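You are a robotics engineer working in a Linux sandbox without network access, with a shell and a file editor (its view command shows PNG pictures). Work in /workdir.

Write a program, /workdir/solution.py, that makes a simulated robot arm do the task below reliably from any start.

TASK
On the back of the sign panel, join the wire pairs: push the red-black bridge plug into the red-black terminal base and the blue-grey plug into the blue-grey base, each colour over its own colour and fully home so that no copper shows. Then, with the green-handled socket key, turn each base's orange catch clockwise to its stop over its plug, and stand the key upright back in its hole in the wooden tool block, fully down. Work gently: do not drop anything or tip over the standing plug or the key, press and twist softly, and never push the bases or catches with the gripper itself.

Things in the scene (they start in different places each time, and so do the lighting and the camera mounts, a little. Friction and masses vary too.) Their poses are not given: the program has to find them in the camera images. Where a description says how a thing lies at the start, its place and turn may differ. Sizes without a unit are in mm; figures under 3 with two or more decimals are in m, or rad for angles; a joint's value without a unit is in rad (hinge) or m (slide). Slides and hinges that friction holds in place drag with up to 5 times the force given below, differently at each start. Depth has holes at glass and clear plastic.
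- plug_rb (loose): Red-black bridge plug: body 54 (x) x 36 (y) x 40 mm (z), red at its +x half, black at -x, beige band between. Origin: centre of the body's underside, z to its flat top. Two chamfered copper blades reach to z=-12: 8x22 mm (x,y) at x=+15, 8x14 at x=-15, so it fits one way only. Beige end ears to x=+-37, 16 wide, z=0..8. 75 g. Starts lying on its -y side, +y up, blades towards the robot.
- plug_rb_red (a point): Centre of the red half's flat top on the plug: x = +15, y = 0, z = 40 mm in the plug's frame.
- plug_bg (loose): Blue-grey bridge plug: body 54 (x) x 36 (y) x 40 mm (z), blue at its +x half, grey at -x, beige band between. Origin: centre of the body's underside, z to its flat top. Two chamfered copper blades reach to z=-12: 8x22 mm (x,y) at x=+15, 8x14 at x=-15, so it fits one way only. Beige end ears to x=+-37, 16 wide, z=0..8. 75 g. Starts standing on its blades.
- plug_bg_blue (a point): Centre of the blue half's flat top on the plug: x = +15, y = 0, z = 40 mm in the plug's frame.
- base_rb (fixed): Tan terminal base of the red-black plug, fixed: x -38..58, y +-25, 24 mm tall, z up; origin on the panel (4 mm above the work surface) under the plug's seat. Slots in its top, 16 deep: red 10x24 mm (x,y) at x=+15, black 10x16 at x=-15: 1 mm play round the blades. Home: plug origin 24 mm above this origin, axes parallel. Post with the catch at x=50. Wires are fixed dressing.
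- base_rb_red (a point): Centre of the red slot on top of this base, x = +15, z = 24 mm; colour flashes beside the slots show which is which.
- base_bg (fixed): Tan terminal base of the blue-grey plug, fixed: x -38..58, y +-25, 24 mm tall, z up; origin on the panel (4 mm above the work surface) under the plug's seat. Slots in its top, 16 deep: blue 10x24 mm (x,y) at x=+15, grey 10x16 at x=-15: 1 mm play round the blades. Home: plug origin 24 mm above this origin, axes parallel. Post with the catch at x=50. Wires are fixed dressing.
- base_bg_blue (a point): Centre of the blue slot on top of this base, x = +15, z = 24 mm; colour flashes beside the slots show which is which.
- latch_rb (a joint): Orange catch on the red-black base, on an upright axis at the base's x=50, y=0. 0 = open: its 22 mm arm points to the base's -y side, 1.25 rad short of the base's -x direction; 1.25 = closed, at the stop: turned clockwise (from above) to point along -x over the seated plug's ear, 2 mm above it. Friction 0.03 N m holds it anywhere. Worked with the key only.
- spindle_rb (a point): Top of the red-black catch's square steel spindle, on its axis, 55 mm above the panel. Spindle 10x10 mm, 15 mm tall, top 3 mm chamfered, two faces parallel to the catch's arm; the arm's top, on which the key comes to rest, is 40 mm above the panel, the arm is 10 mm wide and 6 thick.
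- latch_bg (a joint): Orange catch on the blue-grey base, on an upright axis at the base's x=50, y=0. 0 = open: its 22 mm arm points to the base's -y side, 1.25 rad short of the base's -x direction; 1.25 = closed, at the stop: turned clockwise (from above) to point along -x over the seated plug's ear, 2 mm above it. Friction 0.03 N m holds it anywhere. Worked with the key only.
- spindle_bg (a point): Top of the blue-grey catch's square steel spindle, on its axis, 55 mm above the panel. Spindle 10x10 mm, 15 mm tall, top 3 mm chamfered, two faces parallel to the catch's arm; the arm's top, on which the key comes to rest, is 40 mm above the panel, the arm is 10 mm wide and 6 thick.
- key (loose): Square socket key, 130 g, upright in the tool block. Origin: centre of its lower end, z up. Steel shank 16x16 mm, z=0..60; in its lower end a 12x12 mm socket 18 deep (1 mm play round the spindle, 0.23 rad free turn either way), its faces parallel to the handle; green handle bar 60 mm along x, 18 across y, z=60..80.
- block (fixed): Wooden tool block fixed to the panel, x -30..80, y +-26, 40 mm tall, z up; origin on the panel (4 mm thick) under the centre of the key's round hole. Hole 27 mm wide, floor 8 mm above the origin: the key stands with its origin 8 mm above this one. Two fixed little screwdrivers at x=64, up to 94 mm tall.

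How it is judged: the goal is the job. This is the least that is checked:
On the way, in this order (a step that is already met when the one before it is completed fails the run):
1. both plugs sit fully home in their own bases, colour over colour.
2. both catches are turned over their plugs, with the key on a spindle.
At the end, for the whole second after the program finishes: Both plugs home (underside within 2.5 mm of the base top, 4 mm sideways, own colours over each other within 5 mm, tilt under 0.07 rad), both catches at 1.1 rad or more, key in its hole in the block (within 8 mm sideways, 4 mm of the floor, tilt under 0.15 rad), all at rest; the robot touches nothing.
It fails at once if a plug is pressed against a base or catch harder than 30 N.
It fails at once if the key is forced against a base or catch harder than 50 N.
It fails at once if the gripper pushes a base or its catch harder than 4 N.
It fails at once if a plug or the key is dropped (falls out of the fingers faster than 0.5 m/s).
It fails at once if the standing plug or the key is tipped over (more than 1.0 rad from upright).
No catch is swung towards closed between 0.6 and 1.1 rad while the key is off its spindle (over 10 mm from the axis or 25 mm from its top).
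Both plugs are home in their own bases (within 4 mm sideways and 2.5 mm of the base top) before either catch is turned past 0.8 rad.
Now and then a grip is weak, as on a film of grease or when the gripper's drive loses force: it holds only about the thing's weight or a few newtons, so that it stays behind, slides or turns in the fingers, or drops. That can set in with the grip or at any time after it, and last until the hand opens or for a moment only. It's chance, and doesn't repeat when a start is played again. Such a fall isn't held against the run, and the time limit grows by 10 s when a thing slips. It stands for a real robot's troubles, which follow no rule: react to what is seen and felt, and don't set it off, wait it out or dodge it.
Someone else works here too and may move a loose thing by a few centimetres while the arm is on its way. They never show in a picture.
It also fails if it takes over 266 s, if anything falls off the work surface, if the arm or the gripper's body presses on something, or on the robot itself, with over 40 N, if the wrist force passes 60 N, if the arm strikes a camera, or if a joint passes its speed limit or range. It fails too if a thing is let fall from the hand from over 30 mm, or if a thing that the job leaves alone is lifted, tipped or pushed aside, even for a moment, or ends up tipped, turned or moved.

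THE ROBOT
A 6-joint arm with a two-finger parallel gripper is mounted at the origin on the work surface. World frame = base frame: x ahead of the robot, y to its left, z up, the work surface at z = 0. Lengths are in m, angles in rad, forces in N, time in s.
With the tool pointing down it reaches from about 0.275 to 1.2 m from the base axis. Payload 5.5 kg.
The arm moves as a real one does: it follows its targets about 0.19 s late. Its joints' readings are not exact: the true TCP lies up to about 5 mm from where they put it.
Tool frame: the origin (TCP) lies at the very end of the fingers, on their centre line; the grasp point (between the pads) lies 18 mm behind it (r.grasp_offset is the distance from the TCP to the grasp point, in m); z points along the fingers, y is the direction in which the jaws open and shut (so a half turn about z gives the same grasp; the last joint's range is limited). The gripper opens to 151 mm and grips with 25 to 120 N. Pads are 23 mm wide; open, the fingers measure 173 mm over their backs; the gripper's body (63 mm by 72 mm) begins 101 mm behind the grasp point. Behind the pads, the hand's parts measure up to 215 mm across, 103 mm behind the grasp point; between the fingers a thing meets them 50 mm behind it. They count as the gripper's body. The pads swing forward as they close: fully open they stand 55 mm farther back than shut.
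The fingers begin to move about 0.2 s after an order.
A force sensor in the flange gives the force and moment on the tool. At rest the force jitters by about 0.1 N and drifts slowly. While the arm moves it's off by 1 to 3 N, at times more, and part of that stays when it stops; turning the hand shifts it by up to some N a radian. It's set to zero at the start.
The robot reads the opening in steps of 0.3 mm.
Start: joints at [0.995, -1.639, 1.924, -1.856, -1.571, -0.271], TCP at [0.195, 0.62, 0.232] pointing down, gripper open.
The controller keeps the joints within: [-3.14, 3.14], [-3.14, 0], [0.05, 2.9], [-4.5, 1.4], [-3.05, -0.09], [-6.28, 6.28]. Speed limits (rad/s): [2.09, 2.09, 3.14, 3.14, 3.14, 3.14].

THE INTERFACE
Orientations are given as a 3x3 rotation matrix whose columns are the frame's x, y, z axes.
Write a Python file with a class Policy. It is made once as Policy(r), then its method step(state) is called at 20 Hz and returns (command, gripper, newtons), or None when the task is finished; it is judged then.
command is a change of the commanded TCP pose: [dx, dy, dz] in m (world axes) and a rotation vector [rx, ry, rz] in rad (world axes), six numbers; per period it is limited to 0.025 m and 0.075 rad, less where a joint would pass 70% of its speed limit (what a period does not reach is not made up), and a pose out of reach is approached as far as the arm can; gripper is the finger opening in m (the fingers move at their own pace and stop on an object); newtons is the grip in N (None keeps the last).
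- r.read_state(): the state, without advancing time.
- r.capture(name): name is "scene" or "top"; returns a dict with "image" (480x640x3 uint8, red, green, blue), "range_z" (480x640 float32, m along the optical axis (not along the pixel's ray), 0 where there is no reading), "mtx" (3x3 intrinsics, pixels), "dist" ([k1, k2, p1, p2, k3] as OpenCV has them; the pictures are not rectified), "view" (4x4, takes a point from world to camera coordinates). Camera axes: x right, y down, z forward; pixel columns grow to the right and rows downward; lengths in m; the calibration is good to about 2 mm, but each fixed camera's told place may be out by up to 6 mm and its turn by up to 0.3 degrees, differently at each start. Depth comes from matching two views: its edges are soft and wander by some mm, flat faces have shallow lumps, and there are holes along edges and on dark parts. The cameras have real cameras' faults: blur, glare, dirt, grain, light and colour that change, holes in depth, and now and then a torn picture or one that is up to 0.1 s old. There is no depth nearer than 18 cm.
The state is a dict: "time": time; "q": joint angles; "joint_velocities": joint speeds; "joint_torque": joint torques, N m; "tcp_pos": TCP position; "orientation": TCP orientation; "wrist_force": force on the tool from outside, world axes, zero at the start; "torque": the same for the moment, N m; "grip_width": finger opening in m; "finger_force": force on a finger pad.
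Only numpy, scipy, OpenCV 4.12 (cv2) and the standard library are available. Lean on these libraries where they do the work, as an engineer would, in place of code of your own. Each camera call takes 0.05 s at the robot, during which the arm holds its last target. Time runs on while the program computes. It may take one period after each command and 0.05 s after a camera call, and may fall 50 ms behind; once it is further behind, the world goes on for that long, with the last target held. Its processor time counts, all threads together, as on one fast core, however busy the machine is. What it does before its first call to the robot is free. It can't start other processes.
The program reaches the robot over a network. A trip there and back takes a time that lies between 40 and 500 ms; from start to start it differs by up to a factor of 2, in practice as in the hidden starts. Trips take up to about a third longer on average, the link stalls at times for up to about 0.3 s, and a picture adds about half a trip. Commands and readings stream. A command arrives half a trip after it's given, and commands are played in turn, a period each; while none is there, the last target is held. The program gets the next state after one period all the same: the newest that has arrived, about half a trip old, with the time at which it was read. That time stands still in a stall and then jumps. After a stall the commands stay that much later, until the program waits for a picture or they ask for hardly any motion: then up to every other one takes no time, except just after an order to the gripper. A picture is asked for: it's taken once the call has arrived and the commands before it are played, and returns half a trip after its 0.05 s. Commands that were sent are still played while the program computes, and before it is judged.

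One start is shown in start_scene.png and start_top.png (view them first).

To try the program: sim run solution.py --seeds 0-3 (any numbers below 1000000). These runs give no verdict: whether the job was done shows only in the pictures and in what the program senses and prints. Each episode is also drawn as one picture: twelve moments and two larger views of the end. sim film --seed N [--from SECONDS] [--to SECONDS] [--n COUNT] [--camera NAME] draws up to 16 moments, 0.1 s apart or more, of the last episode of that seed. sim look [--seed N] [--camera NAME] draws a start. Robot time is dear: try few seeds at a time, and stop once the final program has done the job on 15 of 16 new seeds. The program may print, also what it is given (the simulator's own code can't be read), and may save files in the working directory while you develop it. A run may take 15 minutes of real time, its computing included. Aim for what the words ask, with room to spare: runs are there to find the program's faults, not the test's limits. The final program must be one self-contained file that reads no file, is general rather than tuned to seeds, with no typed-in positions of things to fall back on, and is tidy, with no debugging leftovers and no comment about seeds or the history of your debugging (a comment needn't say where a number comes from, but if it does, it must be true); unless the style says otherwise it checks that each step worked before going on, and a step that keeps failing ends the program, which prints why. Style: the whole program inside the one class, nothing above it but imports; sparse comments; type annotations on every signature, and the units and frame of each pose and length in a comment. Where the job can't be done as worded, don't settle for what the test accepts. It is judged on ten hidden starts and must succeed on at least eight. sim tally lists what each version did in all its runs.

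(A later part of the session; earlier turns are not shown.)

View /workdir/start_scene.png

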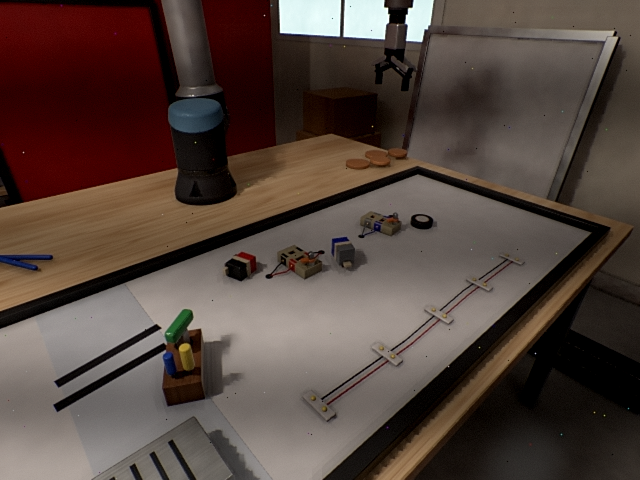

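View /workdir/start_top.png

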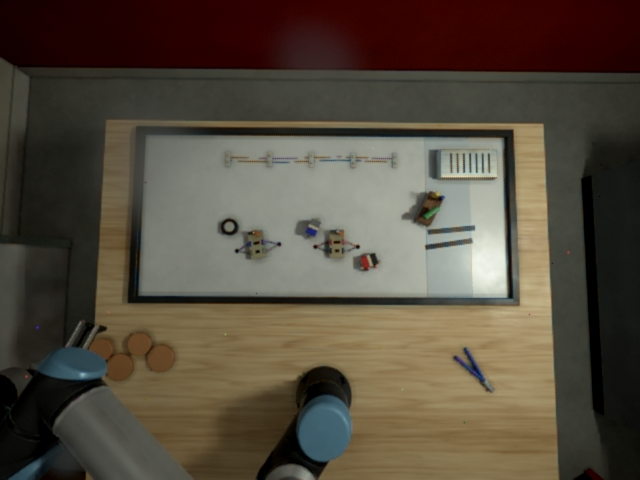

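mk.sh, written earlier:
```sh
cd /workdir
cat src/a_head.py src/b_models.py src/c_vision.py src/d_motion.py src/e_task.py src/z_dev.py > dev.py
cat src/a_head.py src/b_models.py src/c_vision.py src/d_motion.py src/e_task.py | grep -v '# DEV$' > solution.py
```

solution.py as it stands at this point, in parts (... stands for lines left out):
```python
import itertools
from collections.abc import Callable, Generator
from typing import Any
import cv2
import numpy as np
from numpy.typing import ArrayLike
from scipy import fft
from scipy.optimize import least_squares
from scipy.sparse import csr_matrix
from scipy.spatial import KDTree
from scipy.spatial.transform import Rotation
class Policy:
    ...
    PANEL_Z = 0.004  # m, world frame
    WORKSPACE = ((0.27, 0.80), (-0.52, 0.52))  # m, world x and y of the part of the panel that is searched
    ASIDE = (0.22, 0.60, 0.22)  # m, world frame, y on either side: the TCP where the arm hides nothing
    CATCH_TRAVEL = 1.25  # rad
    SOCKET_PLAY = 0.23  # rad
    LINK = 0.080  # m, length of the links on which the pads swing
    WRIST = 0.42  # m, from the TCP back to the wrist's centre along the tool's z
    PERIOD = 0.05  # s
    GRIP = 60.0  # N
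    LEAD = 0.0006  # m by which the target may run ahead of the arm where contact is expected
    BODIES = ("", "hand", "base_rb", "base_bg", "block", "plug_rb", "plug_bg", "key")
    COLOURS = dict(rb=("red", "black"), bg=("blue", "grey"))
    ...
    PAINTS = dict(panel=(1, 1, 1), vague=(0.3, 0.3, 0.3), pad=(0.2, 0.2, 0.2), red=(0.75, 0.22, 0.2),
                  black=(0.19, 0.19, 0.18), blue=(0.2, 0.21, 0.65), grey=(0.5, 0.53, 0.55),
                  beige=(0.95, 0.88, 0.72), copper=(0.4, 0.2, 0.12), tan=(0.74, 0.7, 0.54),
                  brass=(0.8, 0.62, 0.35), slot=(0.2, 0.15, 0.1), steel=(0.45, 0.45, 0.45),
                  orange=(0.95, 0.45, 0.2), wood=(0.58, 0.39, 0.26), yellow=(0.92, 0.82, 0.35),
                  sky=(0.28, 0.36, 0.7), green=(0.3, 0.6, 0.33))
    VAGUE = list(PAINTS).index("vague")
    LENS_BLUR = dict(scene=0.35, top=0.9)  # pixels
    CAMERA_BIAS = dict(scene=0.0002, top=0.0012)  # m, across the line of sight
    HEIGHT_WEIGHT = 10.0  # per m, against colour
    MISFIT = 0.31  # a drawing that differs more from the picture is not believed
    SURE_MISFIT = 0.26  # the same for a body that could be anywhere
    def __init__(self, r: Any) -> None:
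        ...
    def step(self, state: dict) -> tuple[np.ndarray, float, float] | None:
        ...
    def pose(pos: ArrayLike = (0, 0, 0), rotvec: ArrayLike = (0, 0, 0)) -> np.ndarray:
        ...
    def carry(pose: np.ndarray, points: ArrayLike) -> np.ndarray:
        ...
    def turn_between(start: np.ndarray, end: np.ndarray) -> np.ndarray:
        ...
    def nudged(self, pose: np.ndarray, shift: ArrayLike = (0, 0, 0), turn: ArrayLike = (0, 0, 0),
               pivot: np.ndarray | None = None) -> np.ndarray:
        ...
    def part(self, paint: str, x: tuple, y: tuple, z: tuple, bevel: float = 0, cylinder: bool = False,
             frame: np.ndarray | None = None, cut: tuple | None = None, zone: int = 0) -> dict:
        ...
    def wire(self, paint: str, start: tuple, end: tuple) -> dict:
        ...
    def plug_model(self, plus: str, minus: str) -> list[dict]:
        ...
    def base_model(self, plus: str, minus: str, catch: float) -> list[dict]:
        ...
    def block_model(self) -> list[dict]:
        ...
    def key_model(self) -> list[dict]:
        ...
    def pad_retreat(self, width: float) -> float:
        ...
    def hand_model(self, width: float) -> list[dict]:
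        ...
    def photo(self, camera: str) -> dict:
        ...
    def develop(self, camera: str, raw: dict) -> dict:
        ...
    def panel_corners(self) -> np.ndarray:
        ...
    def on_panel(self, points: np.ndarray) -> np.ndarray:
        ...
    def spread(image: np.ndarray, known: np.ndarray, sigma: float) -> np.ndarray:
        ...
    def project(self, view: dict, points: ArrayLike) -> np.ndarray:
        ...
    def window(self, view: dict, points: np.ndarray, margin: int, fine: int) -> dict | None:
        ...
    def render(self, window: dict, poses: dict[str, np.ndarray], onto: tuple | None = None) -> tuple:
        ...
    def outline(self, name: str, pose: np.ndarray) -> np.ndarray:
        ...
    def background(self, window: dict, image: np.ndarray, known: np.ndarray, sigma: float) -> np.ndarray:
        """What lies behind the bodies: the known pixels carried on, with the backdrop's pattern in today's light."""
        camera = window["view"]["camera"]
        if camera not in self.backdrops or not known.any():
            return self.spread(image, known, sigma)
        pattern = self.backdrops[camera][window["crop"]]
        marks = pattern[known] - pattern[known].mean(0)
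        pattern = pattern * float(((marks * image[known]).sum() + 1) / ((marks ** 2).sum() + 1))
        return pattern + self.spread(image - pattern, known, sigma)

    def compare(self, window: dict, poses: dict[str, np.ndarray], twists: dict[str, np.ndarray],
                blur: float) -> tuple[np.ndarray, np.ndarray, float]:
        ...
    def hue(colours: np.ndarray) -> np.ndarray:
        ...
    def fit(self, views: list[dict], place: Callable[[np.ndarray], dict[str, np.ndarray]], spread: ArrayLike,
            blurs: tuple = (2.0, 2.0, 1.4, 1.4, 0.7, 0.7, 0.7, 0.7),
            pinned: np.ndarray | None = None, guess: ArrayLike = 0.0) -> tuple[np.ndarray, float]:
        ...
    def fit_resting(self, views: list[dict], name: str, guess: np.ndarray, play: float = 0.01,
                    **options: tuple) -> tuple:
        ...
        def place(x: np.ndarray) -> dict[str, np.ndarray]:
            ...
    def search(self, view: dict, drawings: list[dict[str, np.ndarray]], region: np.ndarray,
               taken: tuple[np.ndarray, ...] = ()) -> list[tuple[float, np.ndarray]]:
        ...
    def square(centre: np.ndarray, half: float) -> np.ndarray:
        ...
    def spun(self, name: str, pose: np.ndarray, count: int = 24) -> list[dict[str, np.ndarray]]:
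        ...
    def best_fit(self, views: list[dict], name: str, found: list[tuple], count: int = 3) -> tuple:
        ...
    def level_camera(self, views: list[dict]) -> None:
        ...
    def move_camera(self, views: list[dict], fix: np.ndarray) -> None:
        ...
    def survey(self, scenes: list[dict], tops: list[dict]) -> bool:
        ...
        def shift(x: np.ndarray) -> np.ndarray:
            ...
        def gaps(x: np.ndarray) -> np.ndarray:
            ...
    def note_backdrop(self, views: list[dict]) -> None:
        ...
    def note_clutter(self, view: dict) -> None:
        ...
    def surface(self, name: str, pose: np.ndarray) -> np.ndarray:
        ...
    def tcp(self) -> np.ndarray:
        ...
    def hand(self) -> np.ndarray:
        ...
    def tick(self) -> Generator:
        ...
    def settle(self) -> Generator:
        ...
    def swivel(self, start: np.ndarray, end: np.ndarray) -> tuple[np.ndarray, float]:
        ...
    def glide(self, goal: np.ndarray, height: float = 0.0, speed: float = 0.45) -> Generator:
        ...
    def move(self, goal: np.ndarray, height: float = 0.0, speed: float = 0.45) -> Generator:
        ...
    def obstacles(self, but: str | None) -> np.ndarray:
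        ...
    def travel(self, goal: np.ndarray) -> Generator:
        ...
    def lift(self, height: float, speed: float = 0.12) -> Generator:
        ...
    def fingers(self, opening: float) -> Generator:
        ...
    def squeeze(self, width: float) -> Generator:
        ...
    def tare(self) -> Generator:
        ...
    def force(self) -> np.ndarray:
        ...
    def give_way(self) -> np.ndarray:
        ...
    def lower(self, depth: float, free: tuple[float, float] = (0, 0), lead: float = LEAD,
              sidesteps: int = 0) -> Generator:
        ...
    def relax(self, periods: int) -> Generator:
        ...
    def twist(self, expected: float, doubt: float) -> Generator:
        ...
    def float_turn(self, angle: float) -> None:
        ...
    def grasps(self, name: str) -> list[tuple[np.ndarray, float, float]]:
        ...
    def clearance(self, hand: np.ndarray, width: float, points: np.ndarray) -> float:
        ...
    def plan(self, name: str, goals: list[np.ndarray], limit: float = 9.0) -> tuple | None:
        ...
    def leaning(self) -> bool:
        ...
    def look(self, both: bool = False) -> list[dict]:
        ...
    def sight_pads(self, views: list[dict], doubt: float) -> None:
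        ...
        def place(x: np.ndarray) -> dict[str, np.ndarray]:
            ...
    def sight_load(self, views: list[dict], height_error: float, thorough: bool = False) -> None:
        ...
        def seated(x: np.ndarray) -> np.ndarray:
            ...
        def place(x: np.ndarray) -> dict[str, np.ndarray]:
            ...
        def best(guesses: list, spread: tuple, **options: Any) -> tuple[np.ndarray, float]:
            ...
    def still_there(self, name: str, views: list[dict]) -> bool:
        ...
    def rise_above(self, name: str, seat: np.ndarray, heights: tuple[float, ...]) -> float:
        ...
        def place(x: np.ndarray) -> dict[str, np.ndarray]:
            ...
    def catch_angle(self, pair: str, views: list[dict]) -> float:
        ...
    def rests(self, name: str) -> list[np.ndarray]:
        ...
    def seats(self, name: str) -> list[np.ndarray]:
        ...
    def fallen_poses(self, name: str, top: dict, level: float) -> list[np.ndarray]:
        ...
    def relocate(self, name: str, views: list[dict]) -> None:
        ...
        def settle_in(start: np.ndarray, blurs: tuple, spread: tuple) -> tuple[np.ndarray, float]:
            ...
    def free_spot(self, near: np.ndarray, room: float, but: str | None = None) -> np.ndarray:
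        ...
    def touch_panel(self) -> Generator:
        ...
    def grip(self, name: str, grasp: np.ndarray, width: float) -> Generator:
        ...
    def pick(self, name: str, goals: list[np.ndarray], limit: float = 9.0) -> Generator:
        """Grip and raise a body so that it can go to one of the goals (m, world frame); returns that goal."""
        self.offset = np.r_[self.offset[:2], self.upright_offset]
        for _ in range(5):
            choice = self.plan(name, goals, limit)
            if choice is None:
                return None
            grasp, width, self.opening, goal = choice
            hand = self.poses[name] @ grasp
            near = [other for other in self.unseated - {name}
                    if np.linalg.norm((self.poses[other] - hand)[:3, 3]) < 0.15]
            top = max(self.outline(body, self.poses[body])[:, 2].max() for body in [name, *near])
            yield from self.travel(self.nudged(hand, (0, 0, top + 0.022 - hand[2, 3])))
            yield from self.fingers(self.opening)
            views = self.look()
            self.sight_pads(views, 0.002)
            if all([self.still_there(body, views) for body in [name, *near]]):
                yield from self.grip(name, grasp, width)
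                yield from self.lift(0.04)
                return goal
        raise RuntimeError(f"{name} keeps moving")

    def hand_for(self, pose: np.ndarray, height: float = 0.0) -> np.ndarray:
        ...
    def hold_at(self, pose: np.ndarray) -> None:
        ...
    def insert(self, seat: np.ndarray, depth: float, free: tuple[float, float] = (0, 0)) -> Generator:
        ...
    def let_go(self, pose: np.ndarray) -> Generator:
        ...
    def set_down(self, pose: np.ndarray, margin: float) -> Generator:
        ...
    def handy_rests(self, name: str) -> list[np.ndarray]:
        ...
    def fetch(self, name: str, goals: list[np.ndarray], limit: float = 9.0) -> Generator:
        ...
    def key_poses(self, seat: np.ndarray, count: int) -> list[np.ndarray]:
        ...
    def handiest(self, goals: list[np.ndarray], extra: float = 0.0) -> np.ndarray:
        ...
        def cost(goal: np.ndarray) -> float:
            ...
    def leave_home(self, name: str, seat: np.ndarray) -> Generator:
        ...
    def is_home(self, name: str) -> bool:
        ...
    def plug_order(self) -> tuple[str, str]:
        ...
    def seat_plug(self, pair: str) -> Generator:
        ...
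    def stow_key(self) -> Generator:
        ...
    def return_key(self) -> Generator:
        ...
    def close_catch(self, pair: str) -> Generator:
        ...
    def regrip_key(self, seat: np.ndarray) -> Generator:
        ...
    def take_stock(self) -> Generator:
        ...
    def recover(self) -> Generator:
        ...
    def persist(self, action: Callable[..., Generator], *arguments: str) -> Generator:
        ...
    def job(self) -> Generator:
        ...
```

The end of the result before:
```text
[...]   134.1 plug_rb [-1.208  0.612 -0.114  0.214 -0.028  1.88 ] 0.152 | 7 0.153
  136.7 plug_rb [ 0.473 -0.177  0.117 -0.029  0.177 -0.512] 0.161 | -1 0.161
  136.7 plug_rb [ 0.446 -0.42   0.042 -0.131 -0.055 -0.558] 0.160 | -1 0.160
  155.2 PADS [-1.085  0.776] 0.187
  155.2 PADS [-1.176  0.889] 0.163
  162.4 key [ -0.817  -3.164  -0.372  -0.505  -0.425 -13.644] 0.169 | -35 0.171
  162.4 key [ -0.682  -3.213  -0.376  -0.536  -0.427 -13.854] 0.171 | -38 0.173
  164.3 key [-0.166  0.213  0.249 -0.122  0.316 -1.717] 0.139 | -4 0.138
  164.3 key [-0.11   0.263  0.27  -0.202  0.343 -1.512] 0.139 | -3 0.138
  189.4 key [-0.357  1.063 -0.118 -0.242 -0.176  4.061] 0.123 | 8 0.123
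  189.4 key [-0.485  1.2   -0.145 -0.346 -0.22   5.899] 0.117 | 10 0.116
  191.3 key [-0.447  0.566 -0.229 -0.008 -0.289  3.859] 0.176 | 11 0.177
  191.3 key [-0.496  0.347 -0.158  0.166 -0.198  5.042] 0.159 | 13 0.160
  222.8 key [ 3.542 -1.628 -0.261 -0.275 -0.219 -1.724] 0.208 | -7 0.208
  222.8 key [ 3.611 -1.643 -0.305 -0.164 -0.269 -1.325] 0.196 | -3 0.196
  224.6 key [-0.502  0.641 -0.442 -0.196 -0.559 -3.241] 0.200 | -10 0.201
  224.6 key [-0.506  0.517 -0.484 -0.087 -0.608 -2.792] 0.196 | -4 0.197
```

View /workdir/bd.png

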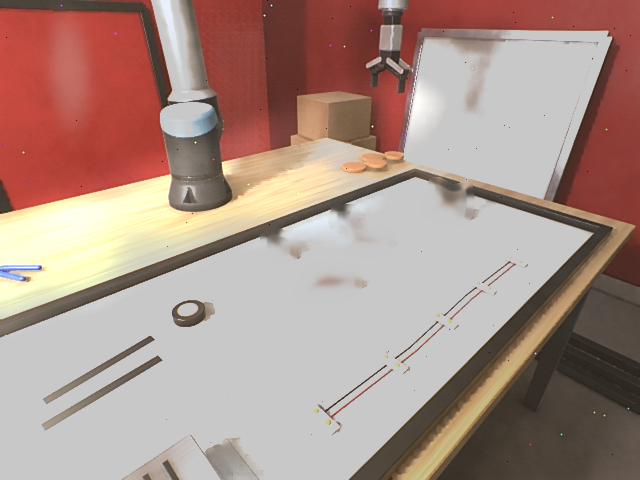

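```bash
cd /workdir && sed -i 's/self.sight_pads(views, 0.002)/self.sight_pads(views, 0.003)/' src/e_task.py && sed -i "s/in today's light/in this light/" src/c_vision.py && sh mk.sh && rm e/r_* e/s203.pkl; awk 'length>120{print FILENAME": "FNR": "length}' solution.py; sim run dev.py --seeds 203-206 > o2.txt 2>&1; grep -v "other\|check\|catch \[" o2.txt | cut -c1-170
```

```text
seed 203: ran (163.76 s, 9.43 s of it while the program computed)
  peaks (forces smoothed over 0.04 s; joint_speed as a share of its limit): {'wrist_N': 25.42, 'joint_speed': 0.63}; upsets: ['plug_rb was moved 23 mm at 7.4 s']
  printed:
    0.0 survey {'base_rb': 0.199, 'base_bg': 0.191, 'block': 0.171, 'plug_rb': 0.147, 'plug_bg': 0.173, 'key': 0.167} {'key': [0.555, 0.443], 'block': [0.555, 0.443], 'pl
    14.7 touch -1.375 [ 1.157 -0.076  4.244]
    15.6 pads [-4.306 -0.01 ] 0.156
    18.6 pads [-1.373  0.676] 0.242
    22.2 gripped 0.034 59.154 [-4.13   2.265 10.928]
    27.3 load pin  [ 3.057 -2.346  0.559 -1.818  0.779  2.345] 0.203
    27.3 load free [ 1.909 -1.213 -0.051 -1.811  1.527 11.394] 0.2
    29.1 load pin  [ 0.627 -0.734  0.258  0.156  0.35   4.161] 0.209
    29.1 load free [-0.009  0.042 -0.018  0.268  0.949 21.535] 0.208
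    41.1 lowered -0.536 True [-0.432  0.093] [-1.976  0.398  9.548] False
    43.3 rise plug_bg [ -0.332  -0.327   0.388 -19.8    26.84   10.805] 0.202
    46.4 pads [0.488 1.784] 0.168
    49.1 pads [0.132 1.333] 0.173
    53.4 gripped 0.052 61.802 [-0.109  1.942  8.912]
    58.5 load pin  [ 0.589 -1.11   1.724 -0.101  0.492 -2.394] 0.172
    58.5 load free [  0.673  -1.138   1.758  -0.11    0.475 -10.944] 0.173
    61.1 load pin  [ 0.316 -0.043  0.334  0.176  0.379  1.657] 0.17
    61.1 load free [-0.017  0.379  0.106  0.291  0.539  8.451] 0.174
    73.8 lowered -0.531 True [-0.441  0.113] [-2.029  0.24  10.392] False
    75.8 rise plug_rb [  0.412   0.292   0.159 -16.856 -20.07   -5.211] 0.153
    79.9 pads [-1.592  1.723] 0.177
    83.4 gripped 0.015 59.957 [-2.284 -0.856  7.804]
    87.2 load pin  [ -0.798  -2.349  -0.302  -0.737  -0.338 -13.   ] 0.174
    87.2 load free [ -0.241  -2.14   -0.038  -0.439   0.177 -34.694] 0.177
    89.2 load pin  [-0.22  -0.132  0.133  0.284  0.194 -1.796] 0.182
    89.2 load free [-0.591  0.158 -0.014  0.515  0.525 -4.294] 0.182
    99.4 lowered 0.123 True [-0.359  0.081] [-2.451  0.286  9.603] False
    109.2 twist 1.585 True 0.166 0.197
    114.5 load pin  [-0.692  1.442 -0.077 -0.334 -0.135  6.273] 0.114
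    114.5 load free [-0.243  1.03   0.016 -0.597 -0.433 11.117] 0.114
    116.3 load pin  [-0.502  0.328 -0.099  0.217 -0.116  5.509] 0.155
    116.3 load free [-0.279  0.032 -0.018  0.084 -0.228 12.95 ] 0.155
    127.0 sidestep 0.006 [-1.22   1.061  0.   ]
    133.3 lowered 0.19 True [-2.029  1.912] [-2.217  0.198  9.574] False
    142.7 twist 1.567 True 0.156 0.174
    148.4 load pin  [ 3.127 -1.477 -0.084 -0.181  0.001 -3.557] 0.189
    148.4 load free [ 2.901 -0.863 -0.083 -0.073  0.312 -9.824] 0.189
    150.1 load pin  [-0.472  0.633 -0.534 -0.176 -0.672 -3.032] 0.204
    150.1 load free [ 0.748 -1.547 -0.07  -0.005 -1.345 -7.095] 0.205
    159.7 lowered -0.226 True [-0.212 -0.154] [-2.193 -1.337  9.575] False
    161.8 rise key [  0.162   0.127  -0.325 -18.922  -0.72    5.713] 0.186
    Done at 162 s
    /workdir/e/r_72588.pkl
seed 204: ran (156.96 s, 9.96 s of it while the program computed)
  peaks (forces smoothed over 0.04 s; joint_speed as a share of its limit): {'wrist_N': 23.82, 'joint_speed': 0.48}
  printed:
    0.0 survey {'base_rb': 0.197, 'base_bg': 0.186, 'block': 0.147, 'plug_rb': 0.124, 'plug_bg': 0.166, 'key': 0.181} {'key': [0.434, 0.429], 'block': [0.434, 0.429], 'pl
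    15.0 touch -1.436 [0.318 0.296 3.939]
    15.8 pads [-0.256 -4.586] 0.104
    18.6 pads [-0.054  0.147] 0.07
    22.4 gripped 0.034 59.249 [-4.798  2.642 11.974]
    25.7 load pin  [-0.339 -0.679  0.034  0.69   0.064  0.541] 0.17
    25.7 load free [-0.479 -0.587 -0.018  0.756  0.134  2.218] 0.171
    27.5 load pin  [-0.474  0.284  0.198  0.263  0.258  0.228] 0.177
    27.5 load free [-0.836  0.588 -0.003  0.072  0.673  4.117] 0.175
    39.2 lowered -0.487 True [-0.383  0.221] [-1.999  1.119  8.969] False
    41.3 rise plug_bg [-0.053 -0.049  0.6    2.967 16.474 -3.409] 0.136
    44.2 pads [ 1.199 -1.369] 0.165
    48.4 gripped 0.052 62.095 [-0.474 -1.679  7.673]
    52.9 load pin  [ 2.792  0.242  0.917 -1.221 -0.034 -1.099] 0.235
    52.9 load free [ 2.615  0.373  0.834 -1.37  -0.036 -2.066] 0.235
    55.9 load pin  [-0.135 -0.238 -0.004 -0.292 -0.283 -1.443] 0.227
    55.9 load free [-0.185 -0.241 -0.019 -0.364 -0.296 -3.285] 0.227
    70.1 lowered 0.529 True [-0.413  0.464] [-1.717  0.236 10.591] False
    72.2 rise plug_rb [ 0.29   0.1    0.038 -0.759 -0.637  0.943] 0.257
    76.2 pads [-0.149 -0.513] 0.108
    80.3 gripped 0.016 35.205 [0.607 0.288 2.437]
    82.2 gripped 0.015 59.912 [-2.274 -1.489  9.257]
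    86.5 load pin  [-2.648  0.886  0.524 -1.492  0.629 -2.317] 0.127
    86.5 load free [-3.414  1.565  0.045 -1.478  0.926 -3.599] 0.125
    88.6 load pin  [-0.347 -0.056  0.125  0.224  0.173 -1.937] 0.139
    88.6 load free [-0.616  0.136 -0.009  0.334  0.323 -4.278] 0.139
    98.8 lowered -0.226 True [-0.244  0.1  ] [-1.94   0.899  8.954] False
    108.4 twist 1.58 True 0.124 0.163
    113.7 load pin  [ 1.772 -2.344 -0.217  0.125 -0.186 -1.232] 0.14
    113.7 load free [ 1.849 -2.453 -0.086  0.205 -0.06  -2.798] 0.141
    115.6 load pin  [ 0.486 -0.654 -0.006  0.596  0.044 -2.681] 0.136
    115.6 load free [  0.003  -0.354  -0.031   1.342   0.519 -15.275] 0.137
    126.5 lowered 0.409 True [-0.242 -0.038] [-2.302 -0.079  9.221] False
    135.5 twist 1.555 True 0.085 0.12
    141.3 load pin  [ 3.351 -1.085 -0.317 -0.731 -0.313  2.381] 0.169
    141.3 load free [ 3.738 -1.565 -0.11  -1.325  0.012 17.165] 0.174
    143.0 load pin  [-0.633  1.269 -0.452 -0.274 -0.587 -2.999] 0.197
    143.0 load free [ 1.14  -1.261 -0.073 -0.147 -1.757 -9.226] 0.198
    152.9 lowered 0.085 True [-0.176 -0.128] [-1.92  -1.267 10.552] False
    155.0 rise key [ -0.148  -0.088   0.63   -6.079  16.816 -10.031] 0.191
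    Done at 155 s
    /workdir/e/r_73336.pkl
seed 205: ran (142.81 s, 10.31 s of it while the program computed)
  peaks (forces smoothed over 0.04 s; joint_speed as a share of its limit): {'wrist_N': 17.01, 'joint_speed': 0.64}; upsets: ['plug_rb was moved 21 mm at 7.2 s']
  printed:
    0.0 survey {'base_rb': 0.18, 'base_bg': 0.183, 'block': 0.134, 'plug_rb': 0.135, 'plug_bg': 0.175, 'key': 0.152} {'key': [0.454, 0.34], 'block': [0.454, 0.34], 'plug_
    13.5 touch -1.819 [-1.164  0.378  6.587]
    14.3 pads [-4.726 -0.188] 0.099
    16.8 pads [-1.497  0.275] 0.1
    18.2 pads [-0.512  0.248] 0.104
    21.7 gripped 0.034 59.37 [-3.775  1.521  9.176]
    24.9 load pin  [ 0.382 -0.638  0.424  1.322  0.56   0.231] 0.166
    24.9 load free [-0.427  0.021 -0.011  0.857  1.474 11.254] 0.163
    26.6 load pin  [ 0.363 -0.509 -0.032  0.351 -0.022 -2.115] 0.168
    26.6 load free [  0.352  -0.507  -0.021   0.819  -0.262 -22.189] 0.172
    36.8 lowered -0.271 True [-0.365  0.291] [-1.96   1.208  8.779] False
    38.8 rise plug_bg [-0.091 -0.1    0.422  5.169 18.562 -5.456] 0.128
    42.1 pads [0.906 2.974] 0.156
    46.1 pads [ 0.525 -1.408] 0.161
    50.0 gripped 0.052 62.097 [ 1.163 -0.429  8.627]
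    54.5 load pin  [ 3.676 -2.076  1.967 -2.055  1.947  2.431] 0.134
    54.5 load free [ 3.418 -1.277  2.335 -2.452  2.736  6.733] 0.138
    56.7 load pin  [0.403 0.132 0.085 0.258 0.412 1.473] 0.14
    56.7 load free [0.352 0.272 0.037 0.241 0.437 3.258] 0.138
    67.4 lowered -1.039 True [-0.33   0.162] [-1.429  0.46   9.663] False
    69.3 rise plug_rb [  0.321   0.299   0.599 -13.219  -5.717  -7.218] 0.136
    72.6 pads [-4.008  4.038] 0.168
    76.0 gripped 0.014 60.041 [-1.351 -0.36   8.042]
    79.7 load pin  [-0.712 -4.208  0.325 -4.558  0.454 -5.796] 0.123
    79.7 load free [-1.362 -3.467 -0.028 -4.764  1.028 -9.002] 0.121
    81.4 load pin  [ 0.561 -0.402 -0.137 -0.923 -0.129 -3.363] 0.174
    81.4 load free [  0.795  -0.573  -0.037  -0.629  -0.328 -11.091] 0.177
    90.4 lowered -0.117 True [-0.256  0.005] [-1.773  0.558  8.988] False
    98.8 twist 1.534 True 0.106 0.137
    103.9 load pin  [-0.6    2.105  0.162  1.037  0.188 -2.421] 0.155
    103.9 load free [-0.884  2.432  0.051  1.2    0.527 -9.938] 0.155
    105.6 load pin  [ 1.777 -1.681  0.164  0.72   0.301 -1.411] 0.162
    105.6 load free [ -0.058   0.753   0.001   1.228   1.936 -13.823] 0.161
    114.3 lowered 0.389 True [-0.35   0.044] [-2.065  0.345  9.506] False
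    123.7 twist 1.575 True 0.188 0.227
    128.8 load pin  [ 0.673  0.942 -0.068 -0.663 -0.102  2.905] 0.158
    128.8 load free [ 0.907  0.889 -0.009 -1.193 -0.052 11.835] 0.159
    130.4 load pin  [-0.473  0.523 -0.312  0.368 -0.374 -1.064] 0.174
    130.4 load free [  0.325  -0.644  -0.048   0.867  -1.005 -11.107] 0.173
    139.0 lowered 0.159 True [-0.3  -0.09] [-2.33  -0.46  10.086] False
    141.0 rise key [ -0.017  -0.004   2.757   5.655   7.969 -10.969] 0.231
    Done at 141 s
    /workdir/e/r_72717.pkl
seed 206: ran (149.47 s, 9.55 s of it while the program computed)
  peaks (forces smoothed over 0.04 s; joint_speed as a share of its limit): {'wrist_N': 20.94, 'joint_speed': 0.56}; upsets: ['plug_rb was moved 22 mm at 7.3 s']
  printed:
    0.0 survey {'base_rb': 0.175, 'base_bg': 0.168, 'block': 0.148, 'plug_rb': 0.118, 'plug_bg': 0.146, 'key': 0.208} {'key': [0.44, 0.388], 'block': [0.44, 0.388], 'plug
    14.0 touch -1.502 [ 0.638 -0.052  3.864]
    14.8 pads [-5.058 -0.49 ] 0.08
    18.2 pads [-0.929  0.557] 0.123
    21.7 gripped 0.034 59.524 [-2.427  2.132  9.479]
    26.4 load pin  [ 2.357 -1.047  0.267  3.018  0.388 -2.964] 0.151
    26.4 load free [  1.281  -0.581  -0.035   3.332   0.854 -10.538] 0.151
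    28.1 load pin  [ 0.13  -0.151  0.072  0.088  0.103 -1.495] 0.164
    28.1 load free [-0.078 -0.019 -0.014  0.078  0.218 -5.401] 0.164
    39.0 lowered -0.292 True [-0.26   0.146] [-0.817  0.924  8.245] False
    41.0 rise plug_bg [ 0.005  0.042  0.969  7.486 27.908 -7.716] 0.159
    44.1 pads [ 0.924 -1.084] 0.162
    46.5 pads [ 0.083 -0.177] 0.125
    50.5 gripped 0.052 62.156 [1.047 0.314 7.111]
    55.0 load pin  [ 2.362 -1.329  0.953 -1.049 -0.633  0.398] 0.126
    55.0 load free [ 2.308 -1.768  0.682 -1.251 -1.197  2.331] 0.127
    57.4 load pin  [ 0.036 -0.256  0.211 -0.247  0.049  0.07 ] 0.141
    57.4 load free [-0.014 -0.399  0.058 -0.318 -0.197  1.492] 0.144
    68.4 lowered -0.488 True [-0.353  0.088] [-1.972  0.075  9.877] False
    70.3 rise plug_rb [ 0.374  0.202  0.462 -3.075 -4.869 -4.875] 0.155
    74.4 pads [-1.07   1.516] 0.144
    77.7 gripped 0.014 59.973 [-2.391 -1.44   8.661]
    81.8 load pin  [-3.128  0.443  0.424  0.246  0.483 -1.898] 0.12
    81.8 load free [-3.967  0.871  0.066  0.373  0.765 -2.891] 0.119
    83.7 load pin  [ 0.173  0.363 -0.062 -0.437 -0.057  1.537] 0.13
    83.7 load free [ 0.198  0.351 -0.022 -0.505 -0.068  3.412] 0.13
    93.3 lowered -0.1 True [-0.147  0.153] [-1.638  1.29   8.749] False
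    103.1 twist 1.59 True 0.165 0.197
    108.2 load pin  [ 2.531 -3.171  0.194 -0.584  0.368  1.046] 0.121
    108.2 load free [ 1.714 -1.76  -0.078 -0.603  1.064  1.493] 0.12
    110.0 load pin  [-0.421 -0.338 -0.29   0.609 -0.342  0.912] 0.119
    110.0 load free [-0.092 -1.106 -0.043  0.769 -0.565  1.57 ] 0.12
    119.5 lowered 0.121 True [-0.338 -0.023] [-2.18  -0.328  8.952] False
    129.2 twist 1.583 True 0.195 0.225
    134.7 load pin  [ 1.744  0.744  0.039 -0.107  0.078  5.395] 0.157
    134.7 load free [ 1.444  1.117 -0.018 -0.552  0.434 17.297] 0.158
    136.4 load pin  [ 0.185  0.011  0.038  0.047  0.086 -1.173] 0.161
    136.4 load free [-0.024  0.331 -0.026  0.264  0.385 -8.438] 0.16
    145.6 lowered 0.357 True [-0.355 -0.17 ] [-2.658 -1.084  9.56 ] False
    147.6 rise key [-0.081 -0.036  0.302  2.613 -1.2   -8.52 ] 0.192
    Done at 148 s
    /workdir/e/r_71865.pkl
seed 203 drawn, picture: /workdir/pics/film_65_203.png
seed 204 drawn, picture: /workdir/pics/film_65_204.png
seed 205 drawn, picture: /workdir/pics/film_65_205.png
seed 206 drawn, picture: /workdir/pics/film_65_206.png
4 run
```

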